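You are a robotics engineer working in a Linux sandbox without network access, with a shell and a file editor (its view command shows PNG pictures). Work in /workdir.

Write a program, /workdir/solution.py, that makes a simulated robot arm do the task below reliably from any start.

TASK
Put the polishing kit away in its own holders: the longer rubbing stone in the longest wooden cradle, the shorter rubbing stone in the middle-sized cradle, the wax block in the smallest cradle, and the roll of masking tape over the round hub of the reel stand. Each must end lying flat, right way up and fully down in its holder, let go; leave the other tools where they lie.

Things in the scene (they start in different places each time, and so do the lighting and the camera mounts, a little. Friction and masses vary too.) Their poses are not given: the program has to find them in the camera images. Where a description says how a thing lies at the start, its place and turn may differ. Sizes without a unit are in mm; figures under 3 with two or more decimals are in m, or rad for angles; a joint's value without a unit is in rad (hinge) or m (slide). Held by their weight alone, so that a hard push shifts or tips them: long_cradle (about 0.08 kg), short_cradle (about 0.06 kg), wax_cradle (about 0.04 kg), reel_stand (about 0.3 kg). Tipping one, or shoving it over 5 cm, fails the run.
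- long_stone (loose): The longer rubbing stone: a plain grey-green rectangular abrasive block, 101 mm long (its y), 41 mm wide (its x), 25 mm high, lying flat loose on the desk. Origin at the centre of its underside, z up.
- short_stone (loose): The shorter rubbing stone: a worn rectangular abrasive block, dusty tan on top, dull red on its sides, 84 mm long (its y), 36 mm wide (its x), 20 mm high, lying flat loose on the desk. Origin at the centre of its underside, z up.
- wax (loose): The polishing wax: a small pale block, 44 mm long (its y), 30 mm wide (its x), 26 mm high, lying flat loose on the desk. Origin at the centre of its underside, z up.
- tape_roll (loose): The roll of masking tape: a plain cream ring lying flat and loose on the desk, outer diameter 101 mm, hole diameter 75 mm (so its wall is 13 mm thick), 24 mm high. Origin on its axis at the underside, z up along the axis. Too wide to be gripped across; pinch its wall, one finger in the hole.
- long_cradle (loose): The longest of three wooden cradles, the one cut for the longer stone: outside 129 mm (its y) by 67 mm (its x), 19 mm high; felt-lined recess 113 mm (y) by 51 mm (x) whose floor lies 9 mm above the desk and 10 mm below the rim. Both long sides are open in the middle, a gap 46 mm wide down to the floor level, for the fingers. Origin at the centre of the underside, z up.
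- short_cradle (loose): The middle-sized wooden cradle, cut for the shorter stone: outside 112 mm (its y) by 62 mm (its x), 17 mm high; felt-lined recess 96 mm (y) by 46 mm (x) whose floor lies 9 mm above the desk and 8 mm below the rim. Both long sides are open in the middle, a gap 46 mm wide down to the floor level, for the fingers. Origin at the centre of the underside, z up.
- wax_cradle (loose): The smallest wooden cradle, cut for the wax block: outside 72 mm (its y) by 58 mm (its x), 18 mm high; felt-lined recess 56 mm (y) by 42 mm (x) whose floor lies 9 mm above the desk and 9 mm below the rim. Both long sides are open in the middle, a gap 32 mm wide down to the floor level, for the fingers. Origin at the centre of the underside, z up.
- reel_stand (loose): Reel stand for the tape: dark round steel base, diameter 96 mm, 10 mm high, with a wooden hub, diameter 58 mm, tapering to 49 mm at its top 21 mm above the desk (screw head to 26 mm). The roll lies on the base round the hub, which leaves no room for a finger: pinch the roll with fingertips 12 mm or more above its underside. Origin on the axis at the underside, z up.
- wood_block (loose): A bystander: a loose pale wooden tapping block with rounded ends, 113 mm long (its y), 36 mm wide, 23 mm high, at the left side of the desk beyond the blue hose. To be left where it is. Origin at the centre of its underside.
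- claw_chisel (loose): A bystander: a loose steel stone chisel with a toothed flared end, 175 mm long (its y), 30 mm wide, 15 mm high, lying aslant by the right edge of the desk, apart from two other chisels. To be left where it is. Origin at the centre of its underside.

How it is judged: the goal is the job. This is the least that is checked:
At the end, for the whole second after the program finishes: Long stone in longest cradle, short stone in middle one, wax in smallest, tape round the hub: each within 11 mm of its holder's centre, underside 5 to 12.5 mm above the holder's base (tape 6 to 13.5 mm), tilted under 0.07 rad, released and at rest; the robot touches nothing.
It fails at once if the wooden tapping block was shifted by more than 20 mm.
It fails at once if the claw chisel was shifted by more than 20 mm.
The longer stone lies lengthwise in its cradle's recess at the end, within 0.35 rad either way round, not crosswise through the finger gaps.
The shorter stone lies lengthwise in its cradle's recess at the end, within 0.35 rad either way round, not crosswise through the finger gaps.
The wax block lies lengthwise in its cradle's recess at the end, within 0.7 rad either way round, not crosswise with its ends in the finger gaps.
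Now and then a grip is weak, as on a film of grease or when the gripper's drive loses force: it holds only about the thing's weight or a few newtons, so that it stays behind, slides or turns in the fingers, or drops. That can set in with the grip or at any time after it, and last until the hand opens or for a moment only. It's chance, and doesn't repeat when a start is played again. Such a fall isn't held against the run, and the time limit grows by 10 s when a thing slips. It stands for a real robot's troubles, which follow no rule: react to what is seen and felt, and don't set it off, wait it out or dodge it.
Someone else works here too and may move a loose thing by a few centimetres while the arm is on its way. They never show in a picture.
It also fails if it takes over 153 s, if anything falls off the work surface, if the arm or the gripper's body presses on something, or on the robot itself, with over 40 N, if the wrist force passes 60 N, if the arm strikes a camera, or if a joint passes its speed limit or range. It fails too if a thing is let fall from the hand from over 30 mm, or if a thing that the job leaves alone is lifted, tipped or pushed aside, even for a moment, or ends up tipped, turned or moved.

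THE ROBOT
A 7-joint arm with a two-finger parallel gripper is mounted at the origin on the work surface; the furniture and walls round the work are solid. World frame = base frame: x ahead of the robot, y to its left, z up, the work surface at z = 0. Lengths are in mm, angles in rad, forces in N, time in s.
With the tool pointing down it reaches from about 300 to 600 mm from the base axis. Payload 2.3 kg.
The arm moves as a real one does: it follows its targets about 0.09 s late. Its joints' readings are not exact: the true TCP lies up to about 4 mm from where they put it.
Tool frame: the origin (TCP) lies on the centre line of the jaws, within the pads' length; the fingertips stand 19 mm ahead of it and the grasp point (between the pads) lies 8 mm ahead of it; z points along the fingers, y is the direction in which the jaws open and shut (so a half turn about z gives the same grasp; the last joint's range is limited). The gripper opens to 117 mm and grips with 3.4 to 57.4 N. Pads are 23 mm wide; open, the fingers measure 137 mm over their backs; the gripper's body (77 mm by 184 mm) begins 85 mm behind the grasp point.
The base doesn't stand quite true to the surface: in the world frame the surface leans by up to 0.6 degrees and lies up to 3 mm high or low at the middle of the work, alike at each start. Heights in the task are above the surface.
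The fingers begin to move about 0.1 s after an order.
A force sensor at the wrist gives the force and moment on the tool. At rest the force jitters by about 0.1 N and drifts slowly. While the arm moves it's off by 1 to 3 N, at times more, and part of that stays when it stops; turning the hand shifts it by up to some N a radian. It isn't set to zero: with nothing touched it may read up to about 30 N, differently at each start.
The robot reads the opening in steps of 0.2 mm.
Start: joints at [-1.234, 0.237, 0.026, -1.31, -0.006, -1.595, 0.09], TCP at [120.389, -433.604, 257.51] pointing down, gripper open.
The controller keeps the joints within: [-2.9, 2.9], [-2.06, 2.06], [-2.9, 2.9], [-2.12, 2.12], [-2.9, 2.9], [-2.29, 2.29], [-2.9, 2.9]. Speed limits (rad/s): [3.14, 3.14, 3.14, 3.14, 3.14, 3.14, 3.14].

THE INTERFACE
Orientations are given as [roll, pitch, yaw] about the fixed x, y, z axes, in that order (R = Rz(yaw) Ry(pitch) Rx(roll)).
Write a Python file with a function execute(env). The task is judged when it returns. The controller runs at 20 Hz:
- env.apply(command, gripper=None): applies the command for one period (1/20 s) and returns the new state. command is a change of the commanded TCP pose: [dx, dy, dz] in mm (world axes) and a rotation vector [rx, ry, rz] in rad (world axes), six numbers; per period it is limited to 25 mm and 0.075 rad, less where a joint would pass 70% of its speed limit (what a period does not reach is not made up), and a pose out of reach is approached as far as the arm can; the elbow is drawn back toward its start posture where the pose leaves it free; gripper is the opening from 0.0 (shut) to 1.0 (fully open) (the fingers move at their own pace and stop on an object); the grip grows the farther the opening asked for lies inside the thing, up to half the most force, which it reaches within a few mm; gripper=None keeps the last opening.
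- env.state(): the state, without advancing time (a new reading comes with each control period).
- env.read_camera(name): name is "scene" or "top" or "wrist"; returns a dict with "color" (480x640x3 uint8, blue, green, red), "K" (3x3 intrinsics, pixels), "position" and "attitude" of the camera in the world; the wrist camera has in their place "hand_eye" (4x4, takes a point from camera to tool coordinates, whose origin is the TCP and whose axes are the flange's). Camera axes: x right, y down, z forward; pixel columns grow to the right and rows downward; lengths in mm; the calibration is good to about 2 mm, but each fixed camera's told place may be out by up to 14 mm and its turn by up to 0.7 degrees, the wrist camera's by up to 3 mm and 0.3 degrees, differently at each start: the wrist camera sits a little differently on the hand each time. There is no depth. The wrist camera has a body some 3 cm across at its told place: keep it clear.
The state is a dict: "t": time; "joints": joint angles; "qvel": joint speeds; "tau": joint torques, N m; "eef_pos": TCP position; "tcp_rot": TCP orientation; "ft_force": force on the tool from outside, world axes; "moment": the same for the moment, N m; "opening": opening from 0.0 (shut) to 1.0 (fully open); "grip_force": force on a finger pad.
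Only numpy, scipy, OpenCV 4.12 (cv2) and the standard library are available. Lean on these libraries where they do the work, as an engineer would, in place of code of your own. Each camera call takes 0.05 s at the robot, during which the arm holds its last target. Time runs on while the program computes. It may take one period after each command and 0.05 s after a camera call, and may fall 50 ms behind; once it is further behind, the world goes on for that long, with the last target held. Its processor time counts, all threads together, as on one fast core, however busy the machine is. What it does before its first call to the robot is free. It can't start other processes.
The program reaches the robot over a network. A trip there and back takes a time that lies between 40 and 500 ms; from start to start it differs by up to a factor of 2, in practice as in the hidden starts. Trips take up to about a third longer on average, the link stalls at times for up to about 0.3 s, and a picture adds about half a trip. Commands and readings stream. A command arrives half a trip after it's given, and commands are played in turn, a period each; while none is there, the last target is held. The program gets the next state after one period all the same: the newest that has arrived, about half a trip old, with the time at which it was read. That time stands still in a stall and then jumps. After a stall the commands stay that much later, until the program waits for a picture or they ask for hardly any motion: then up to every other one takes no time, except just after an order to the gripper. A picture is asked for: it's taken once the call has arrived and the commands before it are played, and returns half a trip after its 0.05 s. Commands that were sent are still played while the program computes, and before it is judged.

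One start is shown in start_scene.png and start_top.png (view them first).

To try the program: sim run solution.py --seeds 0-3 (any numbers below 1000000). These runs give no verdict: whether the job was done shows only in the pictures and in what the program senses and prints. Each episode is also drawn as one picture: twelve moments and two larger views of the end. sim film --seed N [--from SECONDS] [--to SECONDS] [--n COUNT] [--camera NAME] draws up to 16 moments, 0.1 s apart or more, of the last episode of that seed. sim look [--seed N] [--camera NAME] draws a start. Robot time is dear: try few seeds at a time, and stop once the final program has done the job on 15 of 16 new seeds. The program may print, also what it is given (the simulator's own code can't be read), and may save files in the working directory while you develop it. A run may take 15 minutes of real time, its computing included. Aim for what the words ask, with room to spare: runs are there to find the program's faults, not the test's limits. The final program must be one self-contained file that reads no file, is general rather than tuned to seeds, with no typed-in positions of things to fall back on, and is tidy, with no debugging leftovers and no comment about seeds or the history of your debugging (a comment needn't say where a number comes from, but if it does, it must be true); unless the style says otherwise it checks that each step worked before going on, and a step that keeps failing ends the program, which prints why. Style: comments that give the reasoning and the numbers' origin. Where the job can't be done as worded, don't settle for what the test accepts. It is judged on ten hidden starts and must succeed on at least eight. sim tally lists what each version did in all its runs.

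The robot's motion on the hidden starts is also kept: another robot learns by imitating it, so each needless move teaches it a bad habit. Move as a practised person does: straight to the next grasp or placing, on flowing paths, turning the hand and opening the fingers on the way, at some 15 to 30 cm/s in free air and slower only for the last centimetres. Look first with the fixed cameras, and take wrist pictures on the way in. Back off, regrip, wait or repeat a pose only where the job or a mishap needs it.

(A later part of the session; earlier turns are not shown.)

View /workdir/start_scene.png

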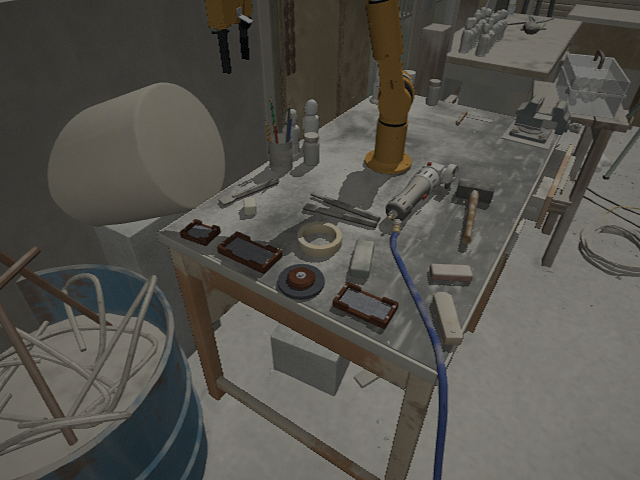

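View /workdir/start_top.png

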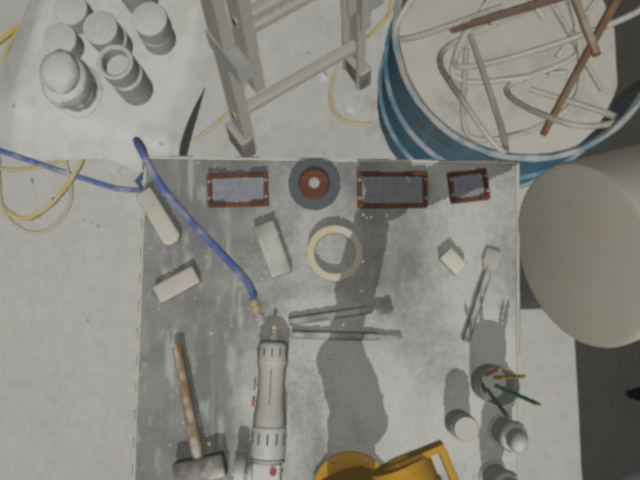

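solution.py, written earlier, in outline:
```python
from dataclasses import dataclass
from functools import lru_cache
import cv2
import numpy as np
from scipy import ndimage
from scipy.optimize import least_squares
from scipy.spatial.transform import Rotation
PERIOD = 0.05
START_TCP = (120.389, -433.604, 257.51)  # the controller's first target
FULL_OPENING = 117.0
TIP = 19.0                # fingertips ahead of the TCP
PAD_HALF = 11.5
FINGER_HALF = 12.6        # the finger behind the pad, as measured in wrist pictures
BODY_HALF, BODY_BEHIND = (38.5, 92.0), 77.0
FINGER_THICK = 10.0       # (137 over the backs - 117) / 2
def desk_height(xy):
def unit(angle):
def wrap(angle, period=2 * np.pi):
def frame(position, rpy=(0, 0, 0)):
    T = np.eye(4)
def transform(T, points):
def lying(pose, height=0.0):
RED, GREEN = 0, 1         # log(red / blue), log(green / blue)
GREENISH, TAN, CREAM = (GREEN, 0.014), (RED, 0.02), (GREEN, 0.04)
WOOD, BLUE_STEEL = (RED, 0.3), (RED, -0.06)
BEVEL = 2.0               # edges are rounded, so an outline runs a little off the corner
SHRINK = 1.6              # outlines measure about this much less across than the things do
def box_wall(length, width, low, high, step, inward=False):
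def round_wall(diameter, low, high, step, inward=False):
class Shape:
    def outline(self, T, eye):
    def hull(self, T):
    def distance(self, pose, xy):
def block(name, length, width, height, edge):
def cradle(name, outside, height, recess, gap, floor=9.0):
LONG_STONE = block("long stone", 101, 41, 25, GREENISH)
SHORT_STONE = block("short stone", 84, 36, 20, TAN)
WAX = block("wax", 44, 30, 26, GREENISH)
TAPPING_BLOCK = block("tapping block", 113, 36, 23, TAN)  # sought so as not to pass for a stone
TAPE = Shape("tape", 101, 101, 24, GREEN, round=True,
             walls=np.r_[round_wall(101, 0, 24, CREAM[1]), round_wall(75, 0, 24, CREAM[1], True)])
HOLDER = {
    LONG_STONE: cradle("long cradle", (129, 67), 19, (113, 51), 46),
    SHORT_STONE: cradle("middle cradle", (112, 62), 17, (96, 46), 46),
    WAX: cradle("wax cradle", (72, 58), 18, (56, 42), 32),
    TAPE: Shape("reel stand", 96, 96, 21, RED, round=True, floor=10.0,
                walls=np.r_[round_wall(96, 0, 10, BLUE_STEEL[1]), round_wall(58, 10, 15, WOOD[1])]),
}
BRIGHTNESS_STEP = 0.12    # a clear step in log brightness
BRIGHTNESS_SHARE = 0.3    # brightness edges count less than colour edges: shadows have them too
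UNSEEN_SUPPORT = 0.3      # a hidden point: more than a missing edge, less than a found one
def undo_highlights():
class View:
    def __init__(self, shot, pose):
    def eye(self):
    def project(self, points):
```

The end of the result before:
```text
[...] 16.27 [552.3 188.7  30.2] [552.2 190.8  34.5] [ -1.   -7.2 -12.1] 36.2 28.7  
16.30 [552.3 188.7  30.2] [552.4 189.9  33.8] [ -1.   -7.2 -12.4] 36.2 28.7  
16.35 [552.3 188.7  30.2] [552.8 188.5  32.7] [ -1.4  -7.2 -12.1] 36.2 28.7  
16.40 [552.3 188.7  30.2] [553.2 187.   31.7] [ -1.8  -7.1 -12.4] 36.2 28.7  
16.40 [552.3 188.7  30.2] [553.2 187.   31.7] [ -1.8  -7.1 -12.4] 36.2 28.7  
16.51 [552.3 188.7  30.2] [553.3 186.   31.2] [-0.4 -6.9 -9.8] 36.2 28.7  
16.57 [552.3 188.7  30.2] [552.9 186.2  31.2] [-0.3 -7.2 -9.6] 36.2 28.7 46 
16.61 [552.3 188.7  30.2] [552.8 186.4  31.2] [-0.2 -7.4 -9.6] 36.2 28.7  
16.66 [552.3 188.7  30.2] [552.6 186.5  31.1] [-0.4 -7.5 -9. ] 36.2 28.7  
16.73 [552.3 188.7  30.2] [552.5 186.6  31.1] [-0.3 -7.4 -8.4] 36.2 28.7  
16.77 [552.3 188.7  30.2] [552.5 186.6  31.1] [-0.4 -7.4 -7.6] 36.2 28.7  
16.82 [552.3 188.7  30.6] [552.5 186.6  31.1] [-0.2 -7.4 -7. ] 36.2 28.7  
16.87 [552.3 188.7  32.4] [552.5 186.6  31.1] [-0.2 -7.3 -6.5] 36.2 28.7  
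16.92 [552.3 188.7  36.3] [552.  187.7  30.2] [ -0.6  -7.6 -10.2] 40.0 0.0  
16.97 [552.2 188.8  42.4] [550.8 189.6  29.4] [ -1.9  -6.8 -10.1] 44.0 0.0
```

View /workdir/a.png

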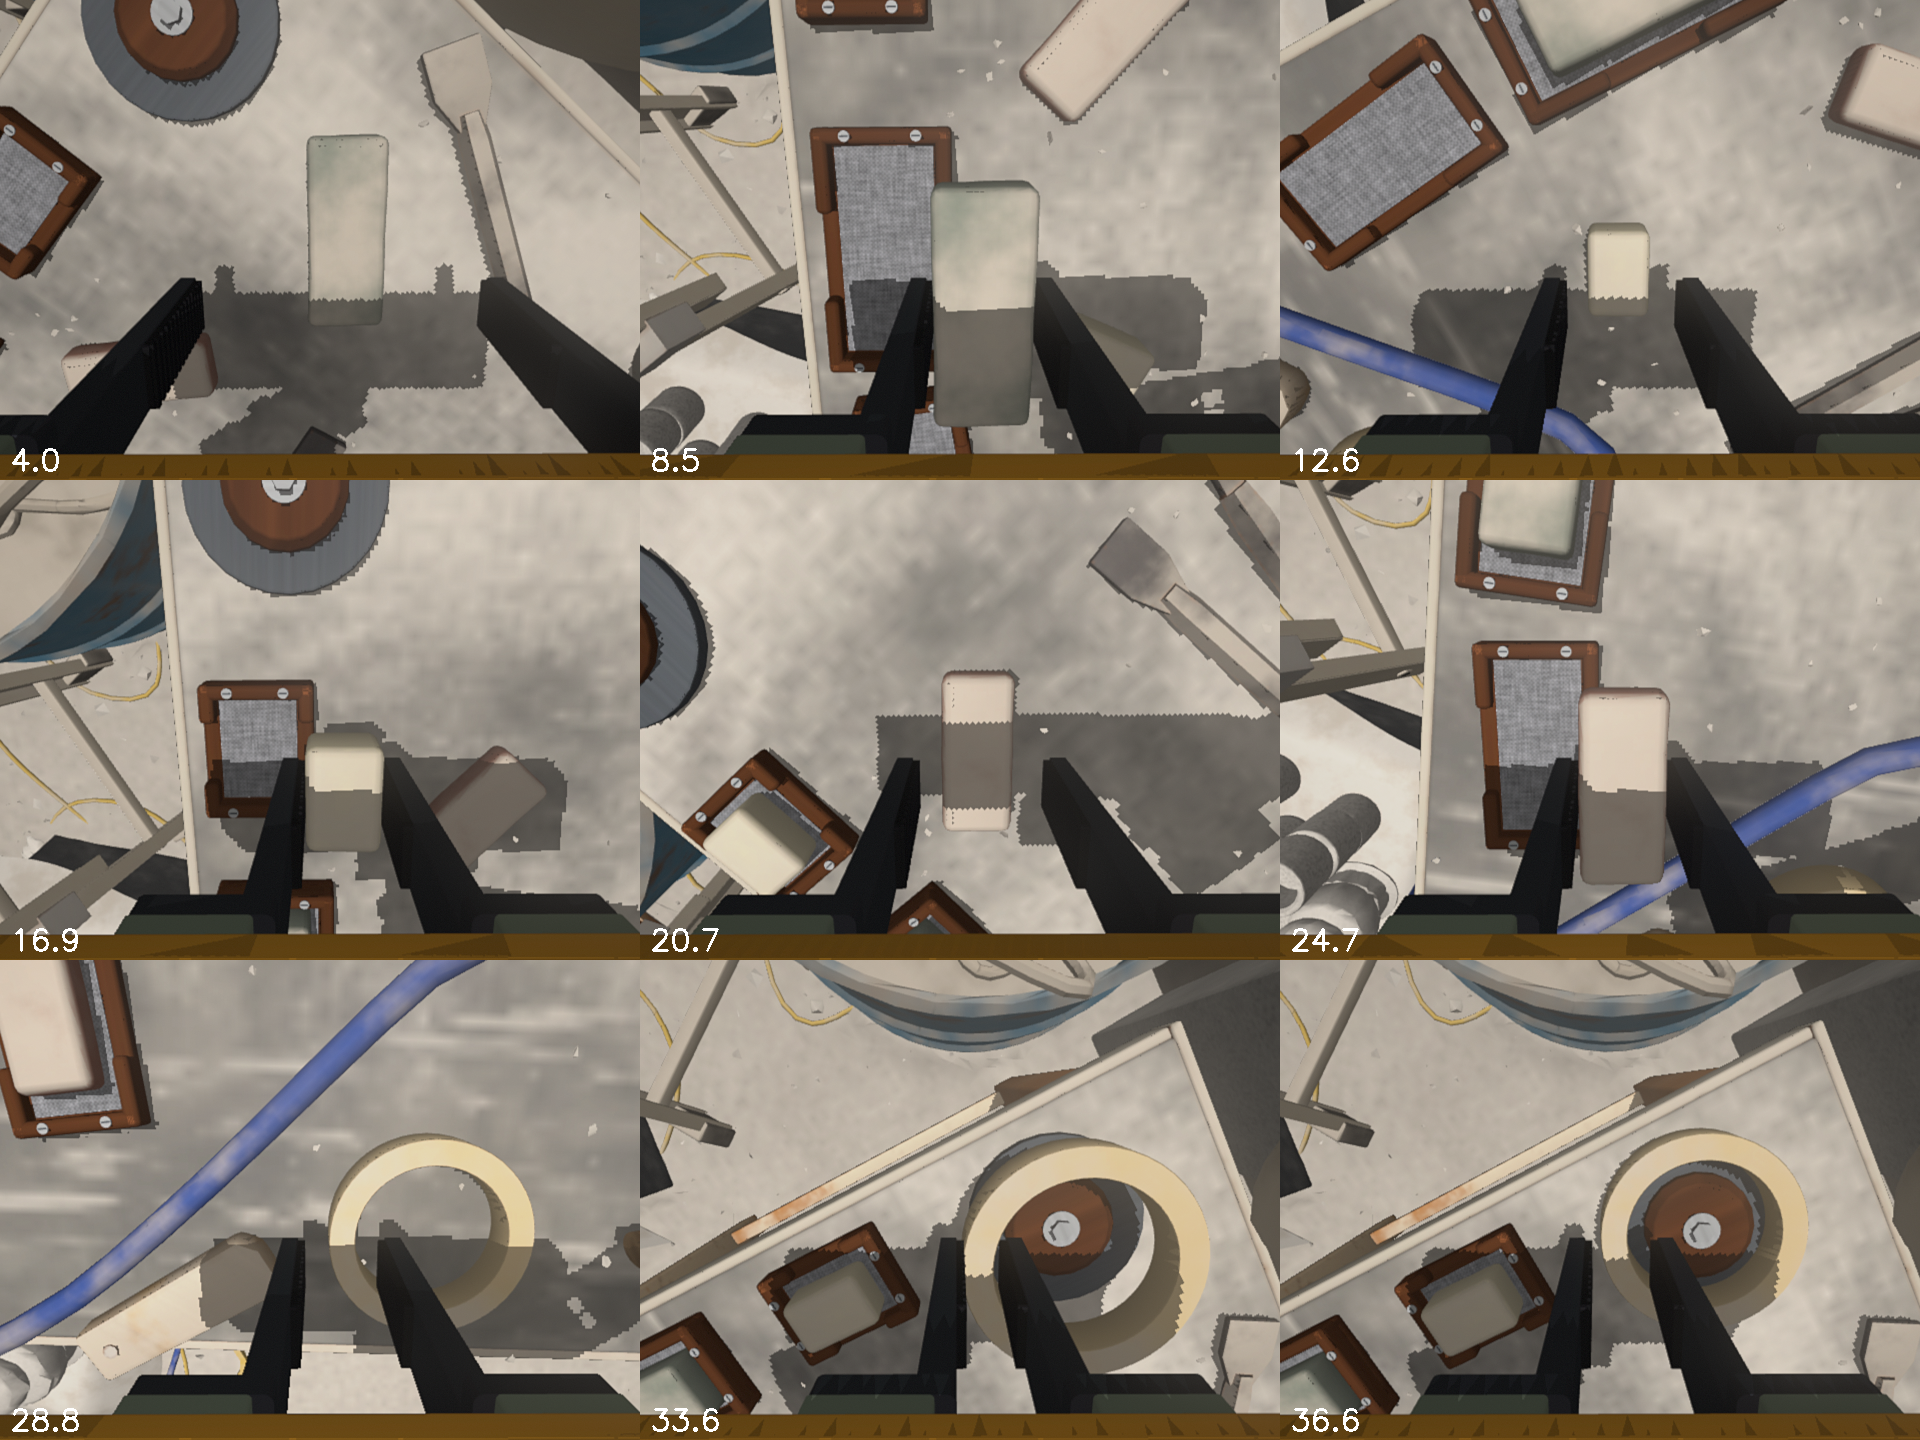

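```bash
cd /workdir; cat part1.py part2.py > probe.py; cat >> probe.py <<'E'
import pickle
def execute(env):
    np.set_printoptions(precision=1,suppress=True,linewidth=220)
    arm=Arm(env); arm.swing_in(np.array([400,-150,110,-1.])); arm.wait(.5)
    box=lambda t:np.ones(round(t/.05))
    K={'box.65':box(.65),'box.65*.3':np.convolve(box(.65),box(.3)),'box.7*.5':np.convolve(box(.7),box(.5))}
    for n,k in K.items():
        print(n)
        for g in [(510,190,110,-1.57),(545,190,110,-1.57),(360,290,110,0),(510,-200,110,-1.57),(400,-150,110,-1.)]:
            ch=np.array(g)-arm.target
            m=int(np.ceil(max(np.hypot(*ch[:2])/270,abs(ch[3])/1.3)/.05))
            v=np.convolve(np.ones(m),k);arm.follow(np.outer(v/v.sum(),ch))
            e=[];tn=unit(np.arctan2(g[1],g[0])+np.pi/2)
            for i in range(24): arm.step(); d=arm.state['eef_pos']-arm.target[:3]; e.append((d[:2]@tn,d[0]*tn[1]-d[1]*tn[0]))
            print(np.array(e)[2:].T)
E
sim run probe.py --seeds 1
```

```text
seed 1: ran (50.48 s)
  peaks (forces smoothed over 0.04 s; joint_speed as a share of its limit): {'wrist_N': 1.6, 'joint_speed': 0.33}
  printed:
    box.65
    [[-3.5  0.5  1.7  2.4  2.3  1.4  0.5 -0.5 -1.4 -3.2 -4.5 -4.9 -4.6 -3.1 -1.7  0.4  1.4  2.6  3.4  3.6  3.4  2.6]
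     [-6.7 -3.8 -2.5 -1.1 -0.2  0.   0.1  0.   0.   0.  -0.3 -0.6 -0.8 -1.  -0.9 -0.7 -0.5 -0.4 -0.3 -0.3 -0.2 -0.2]]
    [[ 2.7  0.5 -1.1 -1.3 -1.  -1.4 -2.2 -2.6 -2.4 -2.  -1.9 -1.7 -1.3 -0.8 -0.5 -0.3 -0.2 -0.1 -0.   0.   0.   0. ]
     [-8.4 -5.9 -3.4 -2.1 -0.3  2.2  1.8  1.   0.4 -0.2 -0.4 -0.6 -0.6 -0.6 -0.6 -0.6 -0.5 -0.4 -0.3 -0.2 -0.2 -0.1]]
    [[-4.4 -1.5  0.1  0.5  2.   1.6  0.9 -0.  -1.6 -2.8 -4.3 -5.1 -4.4 -2.9 -2.2 -1.6 -1.2 -0.9 -0.7 -0.5 -0.3 -0.2]
     [ 3.9  3.   2.4  2.3  1.5  0.7  0.3 -0.2 -0.7 -1.1 -1.4 -1.8 -2.5 -2.6 -1.9 -1.3 -1.  -0.6 -0.4 -0.3 -0.3 -0.2]]
    [[ 3.2  0.6 -1.  -1.7 -1.8 -1.2 -0.5 -0.1  0.1  0.3  0.4  0.4  0.5  0.5  0.4  0.3  0.2  0.1  0.1  0.   0.   0. ]
     [-8.2 -5.  -2.6 -1.3 -0.7 -0.4 -0.2 -0.   0.2  0.3  0.5  0.7  0.9  1.   0.8  0.7  0.6  0.4  0.3  0.2  0.2  0.1]]
    [[-2.8 -2.5 -2.2 -1.9 -1.7 -1.4 -1.  -0.7 -0.6 -0.4 -0.3 -0.2 -0.1 -0.   0.   0.   0.1  0.1  0.1  0.1  0.1  0.1]
     [ 8.   4.5  0.8 -0.6 -0.8 -1.  -0.8 -0.6 -0.4 -0.3 -0.2 -0.1 -0.1 -0.   0.   0.   0.   0.1  0.1  0.1  0.1  0.1]]
    box.65*.3
    [[ 0.3  1.2  1.6  1.9  1.9  1.5  0.8  0.  -0.7 -1.7 -3.1 -2.7 -1.8 -1.2 -1.1 -0.8 -0.4 -0.2 -0.1 -0.   0.1  0.1]
     [-2.4 -1.3 -0.7 -0.2  0.1  0.2  0.2  0.2  0.2  0.2  0.1 -0.1 -0.1 -0.1 -0.1 -0.1 -0.1 -0.1 -0.1 -0.1 -0.1 -0.1]]
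    [[ 0.7  0.2 -0.1 -0.2 -0.1 -0.1 -0.2 -0.1 -0.1 -0.2 -0.1 -0.1 -0.2 -0.1 -0.1 -0.2 -0.1  0.  -0.3 -0.6 -0.6 -0.5]
     [-3.4 -1.7 -0.7  0.   0.1  0.1  0.1  0.1  0.1  0.1  0.1  0.1  0.1  0.1  0.1  0.2  0.2  0.2  0.1  0.1  0.  -0. ]]
    [[ 1.   2.2  2.2  1.7  1.3  0.6 -0.9 -1.8 -3.2 -4.9 -4.6 -3.6 -2.3 -1.1 -0.   0.7  1.5  1.9  1.9  1.7  0.8  0.4]
     [ 1.4  1.   0.8  0.5  0.4  0.  -0.5 -0.8 -1.1 -1.8 -2.5 -2.6 -1.9 -1.2 -0.7 -0.4 -0.2 -0.1 -0.1 -0.1 -0.1 -0.1]]
    [[ 1.2  0.4 -0.4 -0.6 -0.4 -0.2  0.1  0.3  0.4  0.4  0.4  0.5  0.4  0.3  0.2  0.2  0.1  0.1  0.   0.   0.  -0. ]
     [-4.6 -3.4 -2.  -0.8 -0.4 -0.2 -0.   0.2  0.4  0.6  0.7  0.8  0.9  0.8  0.7  0.6  0.4  0.3  0.2  0.2  0.1  0.1]]
    [[-2.4 -2.2 -1.8 -1.3 -1.1 -0.9 -0.5 -0.3 -0.1 -0.1  0.1  0.2  0.2  0.3  0.3  0.4  0.4  0.4  0.5  0.5  0.5  0.5]
     [ 2.9  1.4  0.2 -0.5 -0.7 -0.7 -0.5 -0.4 -0.2 -0.2 -0.1 -0.1 -0.1 -0.   0.   0.   0.   0.1  0.1  0.1  0.1  0.1]]
    box.7*.5
    [[-0.3  0.2  0.5  0.5  0.4  0.  -0.6 -1.1 -2.  -2.2 -1.6 -1.5 -1.  -0.5 -0.3 -0.1 -0.   0.   0.1  0.1  0.1  0.1]
     [-1.3 -0.6 -0.2  0.   0.1  0.2  0.3  0.2  0.2  0.   0.   0.   0.   0.   0.   0.   0.   0.   0.   0.   0.   0. ]]
    [[ 0.3  0.2  0.  -0.  -0.  -0.  -0.  -0.  -0.  -0.  -0.  -0.  -0.  -0.  -0.  -0.   0.   0.1  0.1 -0.2 -0.5 -0.6]
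     [-1.5 -1.  -0.5 -0.3 -0.1 -0.  -0.  -0.   0.   0.   0.   0.   0.   0.1  0.1  0.1  0.1  0.1  0.1  0.   0.   0. ]]
    [[-4.4 -1.2  0.6  1.4  1.2  0.8  0.3 -0.4 -1.3 -2.8 -3.9 -3.9 -3.9 -2.9 -1.7 -0.8  0.2  0.4  1.3  2.2  2.2  2. ]
     [ 2.4  1.5  1.   0.6  0.3  0.1 -0.1 -0.5 -0.8 -1.3 -1.8 -1.8 -1.8 -1.7 -1.1 -0.9 -0.6 -0.5 -0.3 -0.1 -0.1 -0. ]]
    [[ 3.   1.9  1.1  0.3  0.  -0.1 -0.1  0.1  0.2  0.3  0.4  0.4  0.4  0.5  0.3  0.2  0.1  0.1  0.1  0.   0.   0. ]
     [-6.5 -4.8 -3.5 -1.9 -1.1 -0.8 -0.4 -0.2 -0.   0.2  0.3  0.7  0.8  0.9  0.9  0.7  0.6  0.5  0.4  0.3  0.2  0.2]]
    [[-2.7 -2.4 -2.  -1.5 -1.2 -0.9 -0.6 -0.3 -0.   0.3  0.5  0.7  0.8  0.9  1.   0.8  0.5  0.3  0.2  0.1  0.1  0. ]
     [ 6.2  3.9  2.2  0.8  0.1 -0.2 -0.4 -0.4 -0.3 -0.2 -0.1 -0.1 -0.  -0.   0.   0.  -0.  -0.  -0.1 -0.1 -0.1 -0.1]]
seed 1 drawn, picture: /workdir/pics/film_9_1.png
1 run
```

```bash
cd /workdir; cat > log2.py <<'E'
import sys,pickle,numpy as np,glob
np.set_printoptions(precision=1,suppress=True,linewidth=200)
P,L=pickle.load(open(glob.glob('data/r%s_*'%sys.argv[1])[0],'rb'))
p=np.array([120.389,-433.604,257.51])
def pr(s,c,x=''): print('%.2f'%s['t'],c[:3],s['eef_pos']-p,s['joints'][[0,2,4]]*1000,np.round(s['qvel'][[0,2,4]]*1000),s['tau'][[0,2]],x)
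for k,(c,g,s) in enumerate(L):
    p=p+c[:3]
    if float(sys.argv[2])<s['t']<float(sys.argv[3]):
        pr(s,c)
        for q in P:
            if q['k']==k+1: pr(q['state'],c*0,'PIC')
E
python3 log2.py 6 7.7 9.0; echo; python3 log2.py 5 15.2 16.6; echo; python3 log2.py 5 18.4 20.6
```

```text
7.73 [ 0.9  2.  -1.9] [-24.3 -54.9   8.5] [ 34.   68.9 -29.3] [460.  31. -30.] [1.4 0.7] 
7.77 [ 0.4  0.8 -1.5] [-21.2 -47.8  10. ] [ 49.1  69.9 -30.2] [446.  29. -26.] [1.3 0.6] 
7.82 [ 0.1  0.2 -0.9] [-16.2 -36.6  10.6] [ 71.   71.1 -31.6] [429.  21. -28.] [1.2 0.5] 
7.88 [ 0.   0.  -0.4] [-11.  -23.9  10.1] [ 95.3  72.  -33. ] [403.   9. -22.] [1.2 0.5] 
7.92 [ 0.   0.  -0.1] [ -7.6 -13.5   8.7] [114.3  73.  -33.8] [317.  45.  42.] [-0.2 -0.3] 
7.99 [0. 0. 0.] [-4.6 -4.2  6.2] [130.4  74.  -33.7] [175. -16. -23.] [-0.  -0.8] 
8.02 [0. 0. 0.] [-4.1 -2.6  5.2] [134.2  73.7 -34.3] [129. -12. -17.] [ 0.7 -1.1] 
8.06 [0. 0. 0.] [-3.3 -0.4  3.4] [138.6  73.5 -34.9] [85.  3. -6.] [ 1.  -1.5] 
8.50 [0. 0. 0.] [ 0.2 -3.4  0.1] [137.8  67.5 -35.7] [ -2. -12.  19.] [ 2.1 -1.2] PIC
8.55 [ 0.2 -0.1  0. ] [-0.2 -2.9  0.1] [138.3  67.6 -35.4] [19.  7.  9.] [ 1.6 -1.7] 
8.60 [ 1.  -0.3  0. ] [-1.2 -2.   0.1] [139.4  67.7 -35.4] [19. -2. -2.] [ 1.2 -1.6] 
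8.65 [ 2.5 -0.7  0. ] [-3.6 -1.   0.1] [140.1  67.6 -35.4] [12. -0. -1.] [ 1.4 -1.5] 
8.70 [ 4.5 -1.3  0. ] [-8.2  0.7  0.1] [140.7  67.6 -35.4] [11.  1. 10.] [ 1.4 -1.4] 
8.74 [ 6.6 -1.9  0. ] [-14.8   2.9   0.1] [141.2  67.6 -35.1] [12.  0.  2.] [ 1.4 -1.4] 
8.80 [ 7.9 -2.3  0. ] [-22.7   5.6   0. ] [141.9  67.6 -34.8] [12. -0.  3.] [ 1.4 -1.7] 
8.85 [ 7.9 -2.3  0. ] [-30.4   8.3   0. ] [142.5  67.6 -34.6] [10.  0.  6.] [ 1.3 -1.8] 
8.91 [ 6.6 -1.9  0. ] [-36.9  10.5   0.1] [142.9  67.6 -34.4] [ 2. -3. -2.] [ 0.8 -1.9] 
8.96 [ 4.5 -1.3 -0.4] [-41.3  11.7   0.6] [142.8  67.6 -34.4] [-4. -1. -9.] [-1.3 -1.6] 
8.97 [ 2.5 -0.7 -1.7] [-43.5  12.4   2.1] [142.7  67.5 -34.3] [-8. -3.  2.] [-1.3 -1.4] 

15.22 [7.8 0.  0. ] [-19.3  -0.1  -0. ] [ 288.6  202.6 -114.6] [ 22. -27.  14.] [ 1.4 -1.4] 
15.26 [ 7.8  0.  -0.4] [-27.   -0.2   0.4] [ 289.3  201.6 -114.1] [ 22. -30.  14.] [ 1.3 -1.4] 
15.31 [ 6.2  0.  -1.6] [-33.   -0.4   2.1] [ 290.4  200.1 -113.6] [ 20. -26.  -2.] [ 1.2 -1.5] 
15.38 [ 3.7  0.  -3.2] [-34.8  -0.5   5.1] [ 290.7  198.8 -113.7] [-6. -8. -3.] [-0.3 -1.4] 
15.39 [ 1.5  0.  -4.4] [-35.3  -0.2   9.5] [ 290.6  198.6 -113.6] [-9. -3.  1.] [-1.2 -1.3] 
15.43 [ 0.3  0.  -4.8] [-31.9   0.8  14.4] [ 290.3  198.7 -114.2] [  1.   2. -45.] [-1.3 -0.6] 
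15.49 [ 0.   0.  -4.8] [-24.3   2.2  19.3] [ 290.4  198.8 -118.2] [ -1.  -1. -78.] [-1.3  1. ] 
15.54 [ 0.   0.  -4.6] [-17.    3.5  23.6] [ 289.2  199.9 -121.9] [-54.  33. -45.] [-2.   0.5] 
15.62 [ 0.  0. -4.] [-4.1  3.9 24.7] [ 283.9  200.6 -127.4] [-78.   3. -32.] [-1.1  0.3] 
15.68 [ 0.   0.  -2.8] [-1.3  1.8 24.2] [ 279.7  200.3 -129. ] [-95.  -2. -13.] [-1.2 -1. ] 
15.72 [ 0.   0.  -1.8] [ 0.1 -1.  21.1] [ 279.3  194.8 -129.6] [  -0. -101.   -1.] [ 0.1 -1.2] 
15.77 [ 0.   0.  -1.2] [ 0.4 -2.5 19.1] [ 278.9  192.1 -129.5] [ 23. -90.  -5.] [ 1.  -1.2] 
15.80 [ 0.  0. -1.] [ 0.6 -3.1 17.8] [ 279.1  190.3 -129.5] [ -7. -34.  42.] [ 1.7 -1.2] 
15.88 [ 0.  0. -1.] [ 2.  -2.4 12.2] [ 279.6  188.5 -129.4] [ 16. -15.  10.] [ 2.  -1.3] 
15.93 [ 0.  0. -1.] [ 2.2 -0.9  9.3] [ 280.5  188.5 -128.4] [22. 15. 21.] [ 2.  -1.3] 
15.97 [ 0.  0. -1.] [1.5 1.2 7.5] [ 281.9  189.9 -127. ] [ 53. -13.  82.] [ 1.9 -1.8] 
16.02 [ 0.  0. -1.] [0.9 2.6 6.9] [ 285.   188.2 -125.7] [ 82. -54.  12.] [ 1.2 -1.8] 
16.07 [ 0.  0. -1.] [0.3 3.5 6.6] [ 288.7  185.5 -124.5] [ 70. -58.  21.] [ 1.2 -1.9] 
16.12 [ 0.  0. -1.] [-0.1  4.1  6.5] [ 291.8  182.7 -123.4] [ 55. -55.  25.] [ 1.2 -1.9] 
16.18 [ 0.   0.  -0.7] [-0.3  4.2  5.9] [ 293.5  180.  -121.7] [ 17. -55.  14.] [ 0.8 -2.2] 
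16.23 [ 0.   0.  -0.3] [-0.2  3.1  5.2] [ 294.  177. -121.] [  3. -59.  12.] [ 1.3 -1.7] 
16.27 [ 0.   0.  -0.1] [-0.   2.1  4.4] [ 293.8  174.7 -120.1] [ -6. -52.  25.] [ 1.3 -1.8] 
16.30 [0. 0. 0.] [0.2 1.2 3.6] [ 293.4  173.  -119.3] [-14. -49.  19.] [ 1.3 -1.8] 
16.35 [0. 0. 0.] [ 0.5 -0.2  2.5] [ 292.4  170.7 -118.2] [-24. -43.  21.] [ 1.3 -1.8] 
16.40 [0. 0. 0.] [ 0.9 -1.7  1.5] [ 291.1  168.5 -117.1] [-15. -65.  30.] [ 1.9 -1.7] 
16.40 [0. 0. 0.] [ 0.9 -1.7  1.5] [ 291.1  168.5 -117.1] [-15. -65.  30.] [ 1.9 -1.7] 
16.51 [0. 0. 0.] [ 1.  -2.7  1. ] [ 293.1  163.9 -115.8] [ 30. -29.  23.] [ 1.8 -1.4] 
16.57 [0. 0. 0.] [ 0.7 -2.5  1. ] [ 295.   162.  -114.7] [ 29. -32.  16.] [ 1.8 -1.3] 

18.52 [-2.3  1.3 -2.1] [ 39.2 -17.8   8.3] [ 758.4 -118.8   57.6] [ 463. -183.   75.] [ 1.4 -2.7] 
18.57 [-1.2  0.7 -2. ] [ 34.4 -15.1  10.3] [ 777.6 -126.3   60.6] [ 458. -173.   69.] [ 1.4 -2.7] 
18.58 [-0.5  0.3 -1.5] [ 32.5 -14.   11.8] [ 785.2 -129.2   61.8] [ 454. -169.   68.] [ 1.3 -2.8] 
18.63 [-0.1  0.1 -0.9] [ 25.6 -10.2  12.5] [ 807.4 -137.3   65. ] [ 433. -152.   58.] [ 1.2 -2.8] 
18.72 [ 0.   0.  -0.4] [14.5 -4.2 11.5] [ 841.2 -148.    69.2] [ 379. -100.   39.] [ 1.2 -2.7] 
18.75 [ 0.   0.  -0.1] [10.1 -1.9 10.7] [ 853.3 -151.    70.4] [350. -76.  35.] [ 1.2 -2.7] 
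18.82 [0. 0. 0.] [3.2 1.3 8. ] [ 868.9 -152.7   72.8] [147. -28.  11.] [ 0.  -3.8] 
18.87 [0. 0. 0.] [1.4 1.9 6. ] [ 874.2 -153.8   72.8] [ 71. -10.  -1.] [ 1. -3.] 
18.91 [0. 0. 0.] [0.6 2.3 4.8] [ 876.2 -153.7   72.8] [29.  6. -1.] [ 0.9 -2.2] 
19.32 [0. 0. 0.] [ 0.5 -0.5 -0.1] [ 863.2 -140.5   65.7] [-3. 11. -5.] [-1.1  0.1] PIC
19.36 [-0.1 -0.1  0. ] [ 0.4 -0.3 -0.1] [ 863.2 -140.1   65.5] [-2.  9. -4.] [-1.   0.1] 
19.41 [-0.3 -0.3  0. ] [ 0.6  0.  -0.1] [ 863.2 -139.8   65.5] [-2.  3.  1.] [-0.9  0.1] 
19.46 [-0.4 -0.4 -0.4] [1.  0.5 0.3] [ 863.2 -139.7   65.3] [ 1.  1. -1.] [-0.8  0.1] 
19.49 [-0.4 -0.4 -1.7] [1.4 0.9 2. ] [ 863.2 -139.6   65.3] [0. 4. 1.] [-0.8  0.1] 
19.54 [-0.3 -0.3 -3.3] [1.6 1.2 5.4] [ 863.1 -139.4   65.2] [ -2.   9. -10.] [-1.2  0.1] 
19.62 [-0.1 -0.1 -4.6] [ 1.4  1.4 10. ] [ 861.8 -136.8   63.9] [-27.  44. -22.] [-1.2  0.1] 
19.68 [ 0.   0.  -4.9] [ 1.2  1.3 14.8] [ 860.4 -134.7   62.8] [-33.  47. -28.] [-1.1  0.1] 
19.73 [ 0.   0.  -4.3] [ 0.9  1.  18.7] [ 858.7 -132.2   61.5] [-36.  50. -24.] [-1.1  0.2] 
19.77 [ 0.   0.  -3.2] [ 0.7  0.8 20.6] [ 856.7 -129.6   60.4] [-40.  53. -18.] [-1.1  0.2] 
19.82 [ 0.  0. -2.] [ 0.5  0.6 21. ] [ 855.2 -127.7   59.9] [-29.  43.  -9.] [-1.1  0.1] 
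19.85 [ 0.   0.  -1.3] [ 0.2  0.4 21.4] [ 854.3 -126.4   59.7] [-26.  38.  -6.] [-1.1  0.2] 
19.90 [ 0.   0.  -1.1] [ 0.9  0.9 20.3] [ 852.7 -124.4   59.2] [-37.  43.  -7.] [-1.2  0.3] 
19.93 [ 0.   0.  -1.1] [ 1.2  1.1 19.5] [ 851.8 -123.3   59.2] [-36.  45.   0.] [-1.1  0.3] 
19.97 [ 0.   0.  -1.1] [ 1.3  1.3 16.7] [ 850.3 -121.3   59.2] [-35.  52.   1.] [-1.1  0.2] 
20.05 [ 0.   0.  -1.1] [ 0.6  0.8 10.7] [ 847.4 -117.4   59.1] [-32.  45. -13.] [-1.1  0.1] 
20.12 [ 0.   0.  -1.1] [0.2 0.4 7.9] [ 845.1 -114.4   58.2] [-31.  38. -14.] [-1.1  0.1] 
20.17 [ 0.   0.  -1.1] [0.2 0.3 7.6] [ 843.9 -112.9   57.7] [-28.  37. -14.] [-1.1  0.1] 
20.22 [ 0.   0.  -1.1] [0.3 0.3 7.3] [ 842.5 -111.1   56.9] [-27.  33. -14.] [-1.1  0.1] 
20.27 [ 0.   0.  -1.1] [0.3 0.3 6.9] [ 840.9 -109.    56.2] [-27.  37. -13.] [-1.1  0.2] 
20.32 [ 0.   0.  -1.1] [0.3 0.2 7. ] [ 839.8 -107.6   55.6] [-27.  35. -14.] [-1.1  0.2] 
20.37 [ 0.   0.  -1.1] [0.2 0.2 6.8] [ 838.5 -105.9   54.9] [-28.  36. -13.] [-1.1  0.2] 
20.43 [ 0.   0.  -1.1] [0.2 0.1 6.5] [ 837.  -103.9   54.2] [-28.  31. -12.] [-1.1  0.2] 
20.45 [ 0.   0.  -1.1] [0.2 0.1 7. ] [ 836.3 -103.1   53.9] [-25.  32. -13.] [-1.1  0.2] 
20.47 [ 0.   0.  -1.1] [0.1 0.1 7.7] [ 835.9 -102.5   53.7] [-24.  35. -15.] [-1.1  0.1] 
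20.52 [ 0.   0.  -1.1] [0.1 0.1 7.6] [ 834.7 -100.9   53. ] [-23.  32. -12.] [-1.1  0.2]
```

```bash
cd /workdir; python3 - <<'E'
import pickle,glob,numpy as np
np.set_printoptions(precision=2,suppress=True,linewidth=200)
for r in (5,6,7):
    P,L=pickle.load(open(glob.glob(f'data/r{r}_*')[0],'rb'))
    g=np.array([s['grip_force'] for _,_,s in L])
    print(r,[(round(L[i][2]['t'],2),round(g[i],1)) for i in range(2,len(g)-2) if g[i-2]>20 and g[i+2]>20 and abs(g[i]-28.6)>3])
    if r==6:
        for _,_,s in L:
            if 8.8<s['t']<9.1 or 9.9<s['t']<10.4: print(s['t'],s['ft_force'],s['moment']*1000,s['tcp_rot']*100)
E
cat > t5.py <<'E'
# seated offsets, and per-picture pose consistency
from solution import *
import pickle,glob,sys
np.set_printoptions(precision=1,suppress=True,linewidth=200)
for r in sys.argv[1:]:
    P,L=pickle.load(open(glob.glob(f'data/r{r}_*')[0],'rb'))
    class E:
        def read_camera(s,n): return P[0]
    d=Desk(E());M=None;res={}
    for c in P:
        if c['name']!='wrist':continue
        st=c['state'];tool=frame(st['eef_pos'],st['tcp_rot']);o=st['opening']*117
        cmd=np.array(START_TCP)+sum(l[0][:3] for l in L[:c['k']])
        v=View(c,tool@c['hand_eye'])
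        if M is None: M=frame(mount_error(v,tool,o));print('mount',M[:3,3])
        v.pose=tool@M@c['hand_eye'];hide_hand(v,tool,o)
        out=[]
        for s,p in d.poses.items():
            u=v.project(np.r_[p[:2],10])
            if 0<u[0]<640 and 0<u[1]<370:
                sc,q=v.find(s,p,25)[0]
                if sc>.68: out.append(f'{s.name} {(q-p)[:2]}')
        print('%.1f'%st['t'],'yaw %.1f'%st['tcp_rot'][2],st['eef_pos']-cmd,out)
E
python3 t5.py 5 6 7
```

```text
5 []
6 [(8.91, np.float64(19.5))]
8.85 [-0.45 -5.75 -4.96] [ 7.64 -5.99 12.16] [ 314.16   -0.04 -162.19]
8.9083 [-0.93 -5.71 -4.78] [ 4.77  8.31 13.49] [ 314.04   -0.05 -162.08]
8.9583 [-0.92 -5.8  -7.45] [-33.19  -7.38  28.01] [ 313.63   -0.14 -161.97]
8.975 [-3.25 -6.06 -4.77] [-30.42 293.06  22.5 ] [ 313.48   -0.16 -161.92]
9.025 [-1.18 -6.36 -5.98] [ 9.78 61.61 25.22] [ 313.55   -0.09 -161.74]
9.0833 [-0.93 -5.94 -4.99] [14.78 88.23 35.51] [ 313.65   -0.05 -161.38]
9.9083 [-0.81 -5.79 -5.2 ] [ 3.34  2.31 12.58] [-314.      0.1  -162.13]
9.9583 [-0.75 -6.01 -5.33] [ -7.08 -12.2   25.09] [-314.02    0.05 -162.19]
10.0 [-0.36 -5.78 -5.42] [-2.98 -3.74 21.96] [-314.04    0.02 -162.23]
10.05 [-0.42 -4.89 -1.79] [-6.36 17.43 24.91] [-314.06   -0.01 -162.27]
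10.0833 [-0.24 -5.49 -1.34] [-75.82  -3.67  30.93] [-314.07   -0.06 -162.24]
10.0917 [-0.33 -5.22 -0.79] [-86.74   0.01  26.75] [-314.07   -0.07 -162.23]
10.1417 [-0.29 -5.79  1.52] [-252.41  -37.94   18.48] [-314.08   -0.16 -162.18]
10.25 [-2.56 -5.92  5.82] [-359.4   470.58  -68.88] [-314.     -0.28 -162.14]
10.2917 [-2.72 -5.69  7.16] [-315.05  542.2   -86.33] [-313.98   -0.3  -162.14]
10.3417 [-2.88 -5.58  7.38] [-318.2   592.85  -63.08] [-313.98   -0.3  -162.15]
7 []
mount [ 1.8 -0.4  3.3]
4.2 yaw -0.0 [-2.1 -0.6 -1.3] ['long cradle [-11.9   3.8]', 'reel stand [-13.4   1.1]', 'tape [-11.4   0.8]', 'short stone [-12.5  -1.1]', 'wax [-9.5  2.8]']
7.6 yaw 0.5 [ 0.1 -2.2  0.3] ['middle cradle [-12.8  -3.1]']
11.1 yaw 0.5 [ 0.8 -2.   0.9] ['short stone [-11.   -2.7]']
15.0 yaw 1.6 [ 0.1 -0.2 -0.1] ['long stone [-11.7  -5.8]']
19.3 yaw -0.0 [ 0.5 -0.5 -0.1] ['long stone [-13.   -2.9]']
24.4 yaw 1.5 [ 0.6  1.1 -0.1] []
28.0 yaw 1.7 [0.6 0.3 0.1] ['long cradle [-12.3  -2.6]', 'wax [-9.9 -2.2]']
32.3 yaw 1.7 [-0.1  0.2 -0.1] ['wax cradle [-8.4  0.9]']
35.6 yaw 1.7 [-0.2  0.1 -0.4] ['wax cradle [-7.2  0.7]']
mount [1.2 2.3 2.8]
4.0 yaw -0.9 [-1.8 -1.2 -0.5] ['wax cradle [  4.  -19.1]', 'reel stand [  4.8 -18.5]', 'long stone [  5.2 -17.9]']
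8.5 yaw -1.6 [ 0.2 -3.4  0.1] ['long cradle [  8.1 -20. ]', 'short stone [  8.6 -20.2]']
12.6 yaw -0.5 [ 0.5 -1.7  1.2] ['long cradle [  6.4 -20.2]', 'middle cradle [  6.2 -21. ]', 'short stone [  6.7 -20.2]', 'wax [  7.1 -20.2]']
16.9 yaw -1.6 [ 1.3  0.1 -0.3] ['wax cradle [  7.9 -17.6]', 'reel stand [  8.6 -17.2]', 'short stone [  8.8 -17.9]']
20.7 yaw -2.4 [-0.2 -1.5  0.1] ['wax cradle [  7.  -18.5]', 'short stone [  7.9 -18.8]']
24.7 yaw -1.5 [ 1.1 -2.7  0.2] []
28.8 yaw -1.6 [ 1.1 -0.7  1.3] ['tape [  6.7 -17.3]']
33.6 yaw -0.5 [0.3 0.9 0.2] ['wax cradle [  7.1 -18.2]']
36.6 yaw -0.5 [-0.3  0.1 -0.5] ['wax cradle [  6.9 -17.8]']
mount [ 2.6 -0.1  2.5]
4.2 yaw -2.3 [-2.  -0.8 -1. ] ['middle cradle [-16.9   1.6]', 'long stone [ 1.8 -9.1]']
8.7 yaw -1.6 [-0.4 -1.8  0. ] ['wax [-13.9  -1.2]']
12.6 yaw -2.2 [ 0.1 -0.6  0.4] ['long cradle [-16.8  -0.8]', 'wax [-14.2  -2.2]']
16.8 yaw -1.5 [ 0.  -0.4 -0. ] ['wax cradle [-15.9  -3. ]', 'short stone [-11.9  -3.9]']
21.4 yaw -0.5 [-1.1 -0.7 -0.8] ['tape [-16.3  -4.2]']
25.4 yaw -0.5 [-1.2 -0.3 -0. ] ['wax cradle [-15.8  -3.5]', 'short stone [-15.   -4.6]']
29.6 yaw -0.2 [0.1 0.1 0.5] ['short stone [-14.3  -4.6]']
34.9 yaw -1.5 [ 0.2 -0.1 -0.7] ['middle cradle [-15.1   0. ]']
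38.4 yaw -1.5 [-0.1  0.  -0.3] ['middle cradle [-14.3   0.3]']
```

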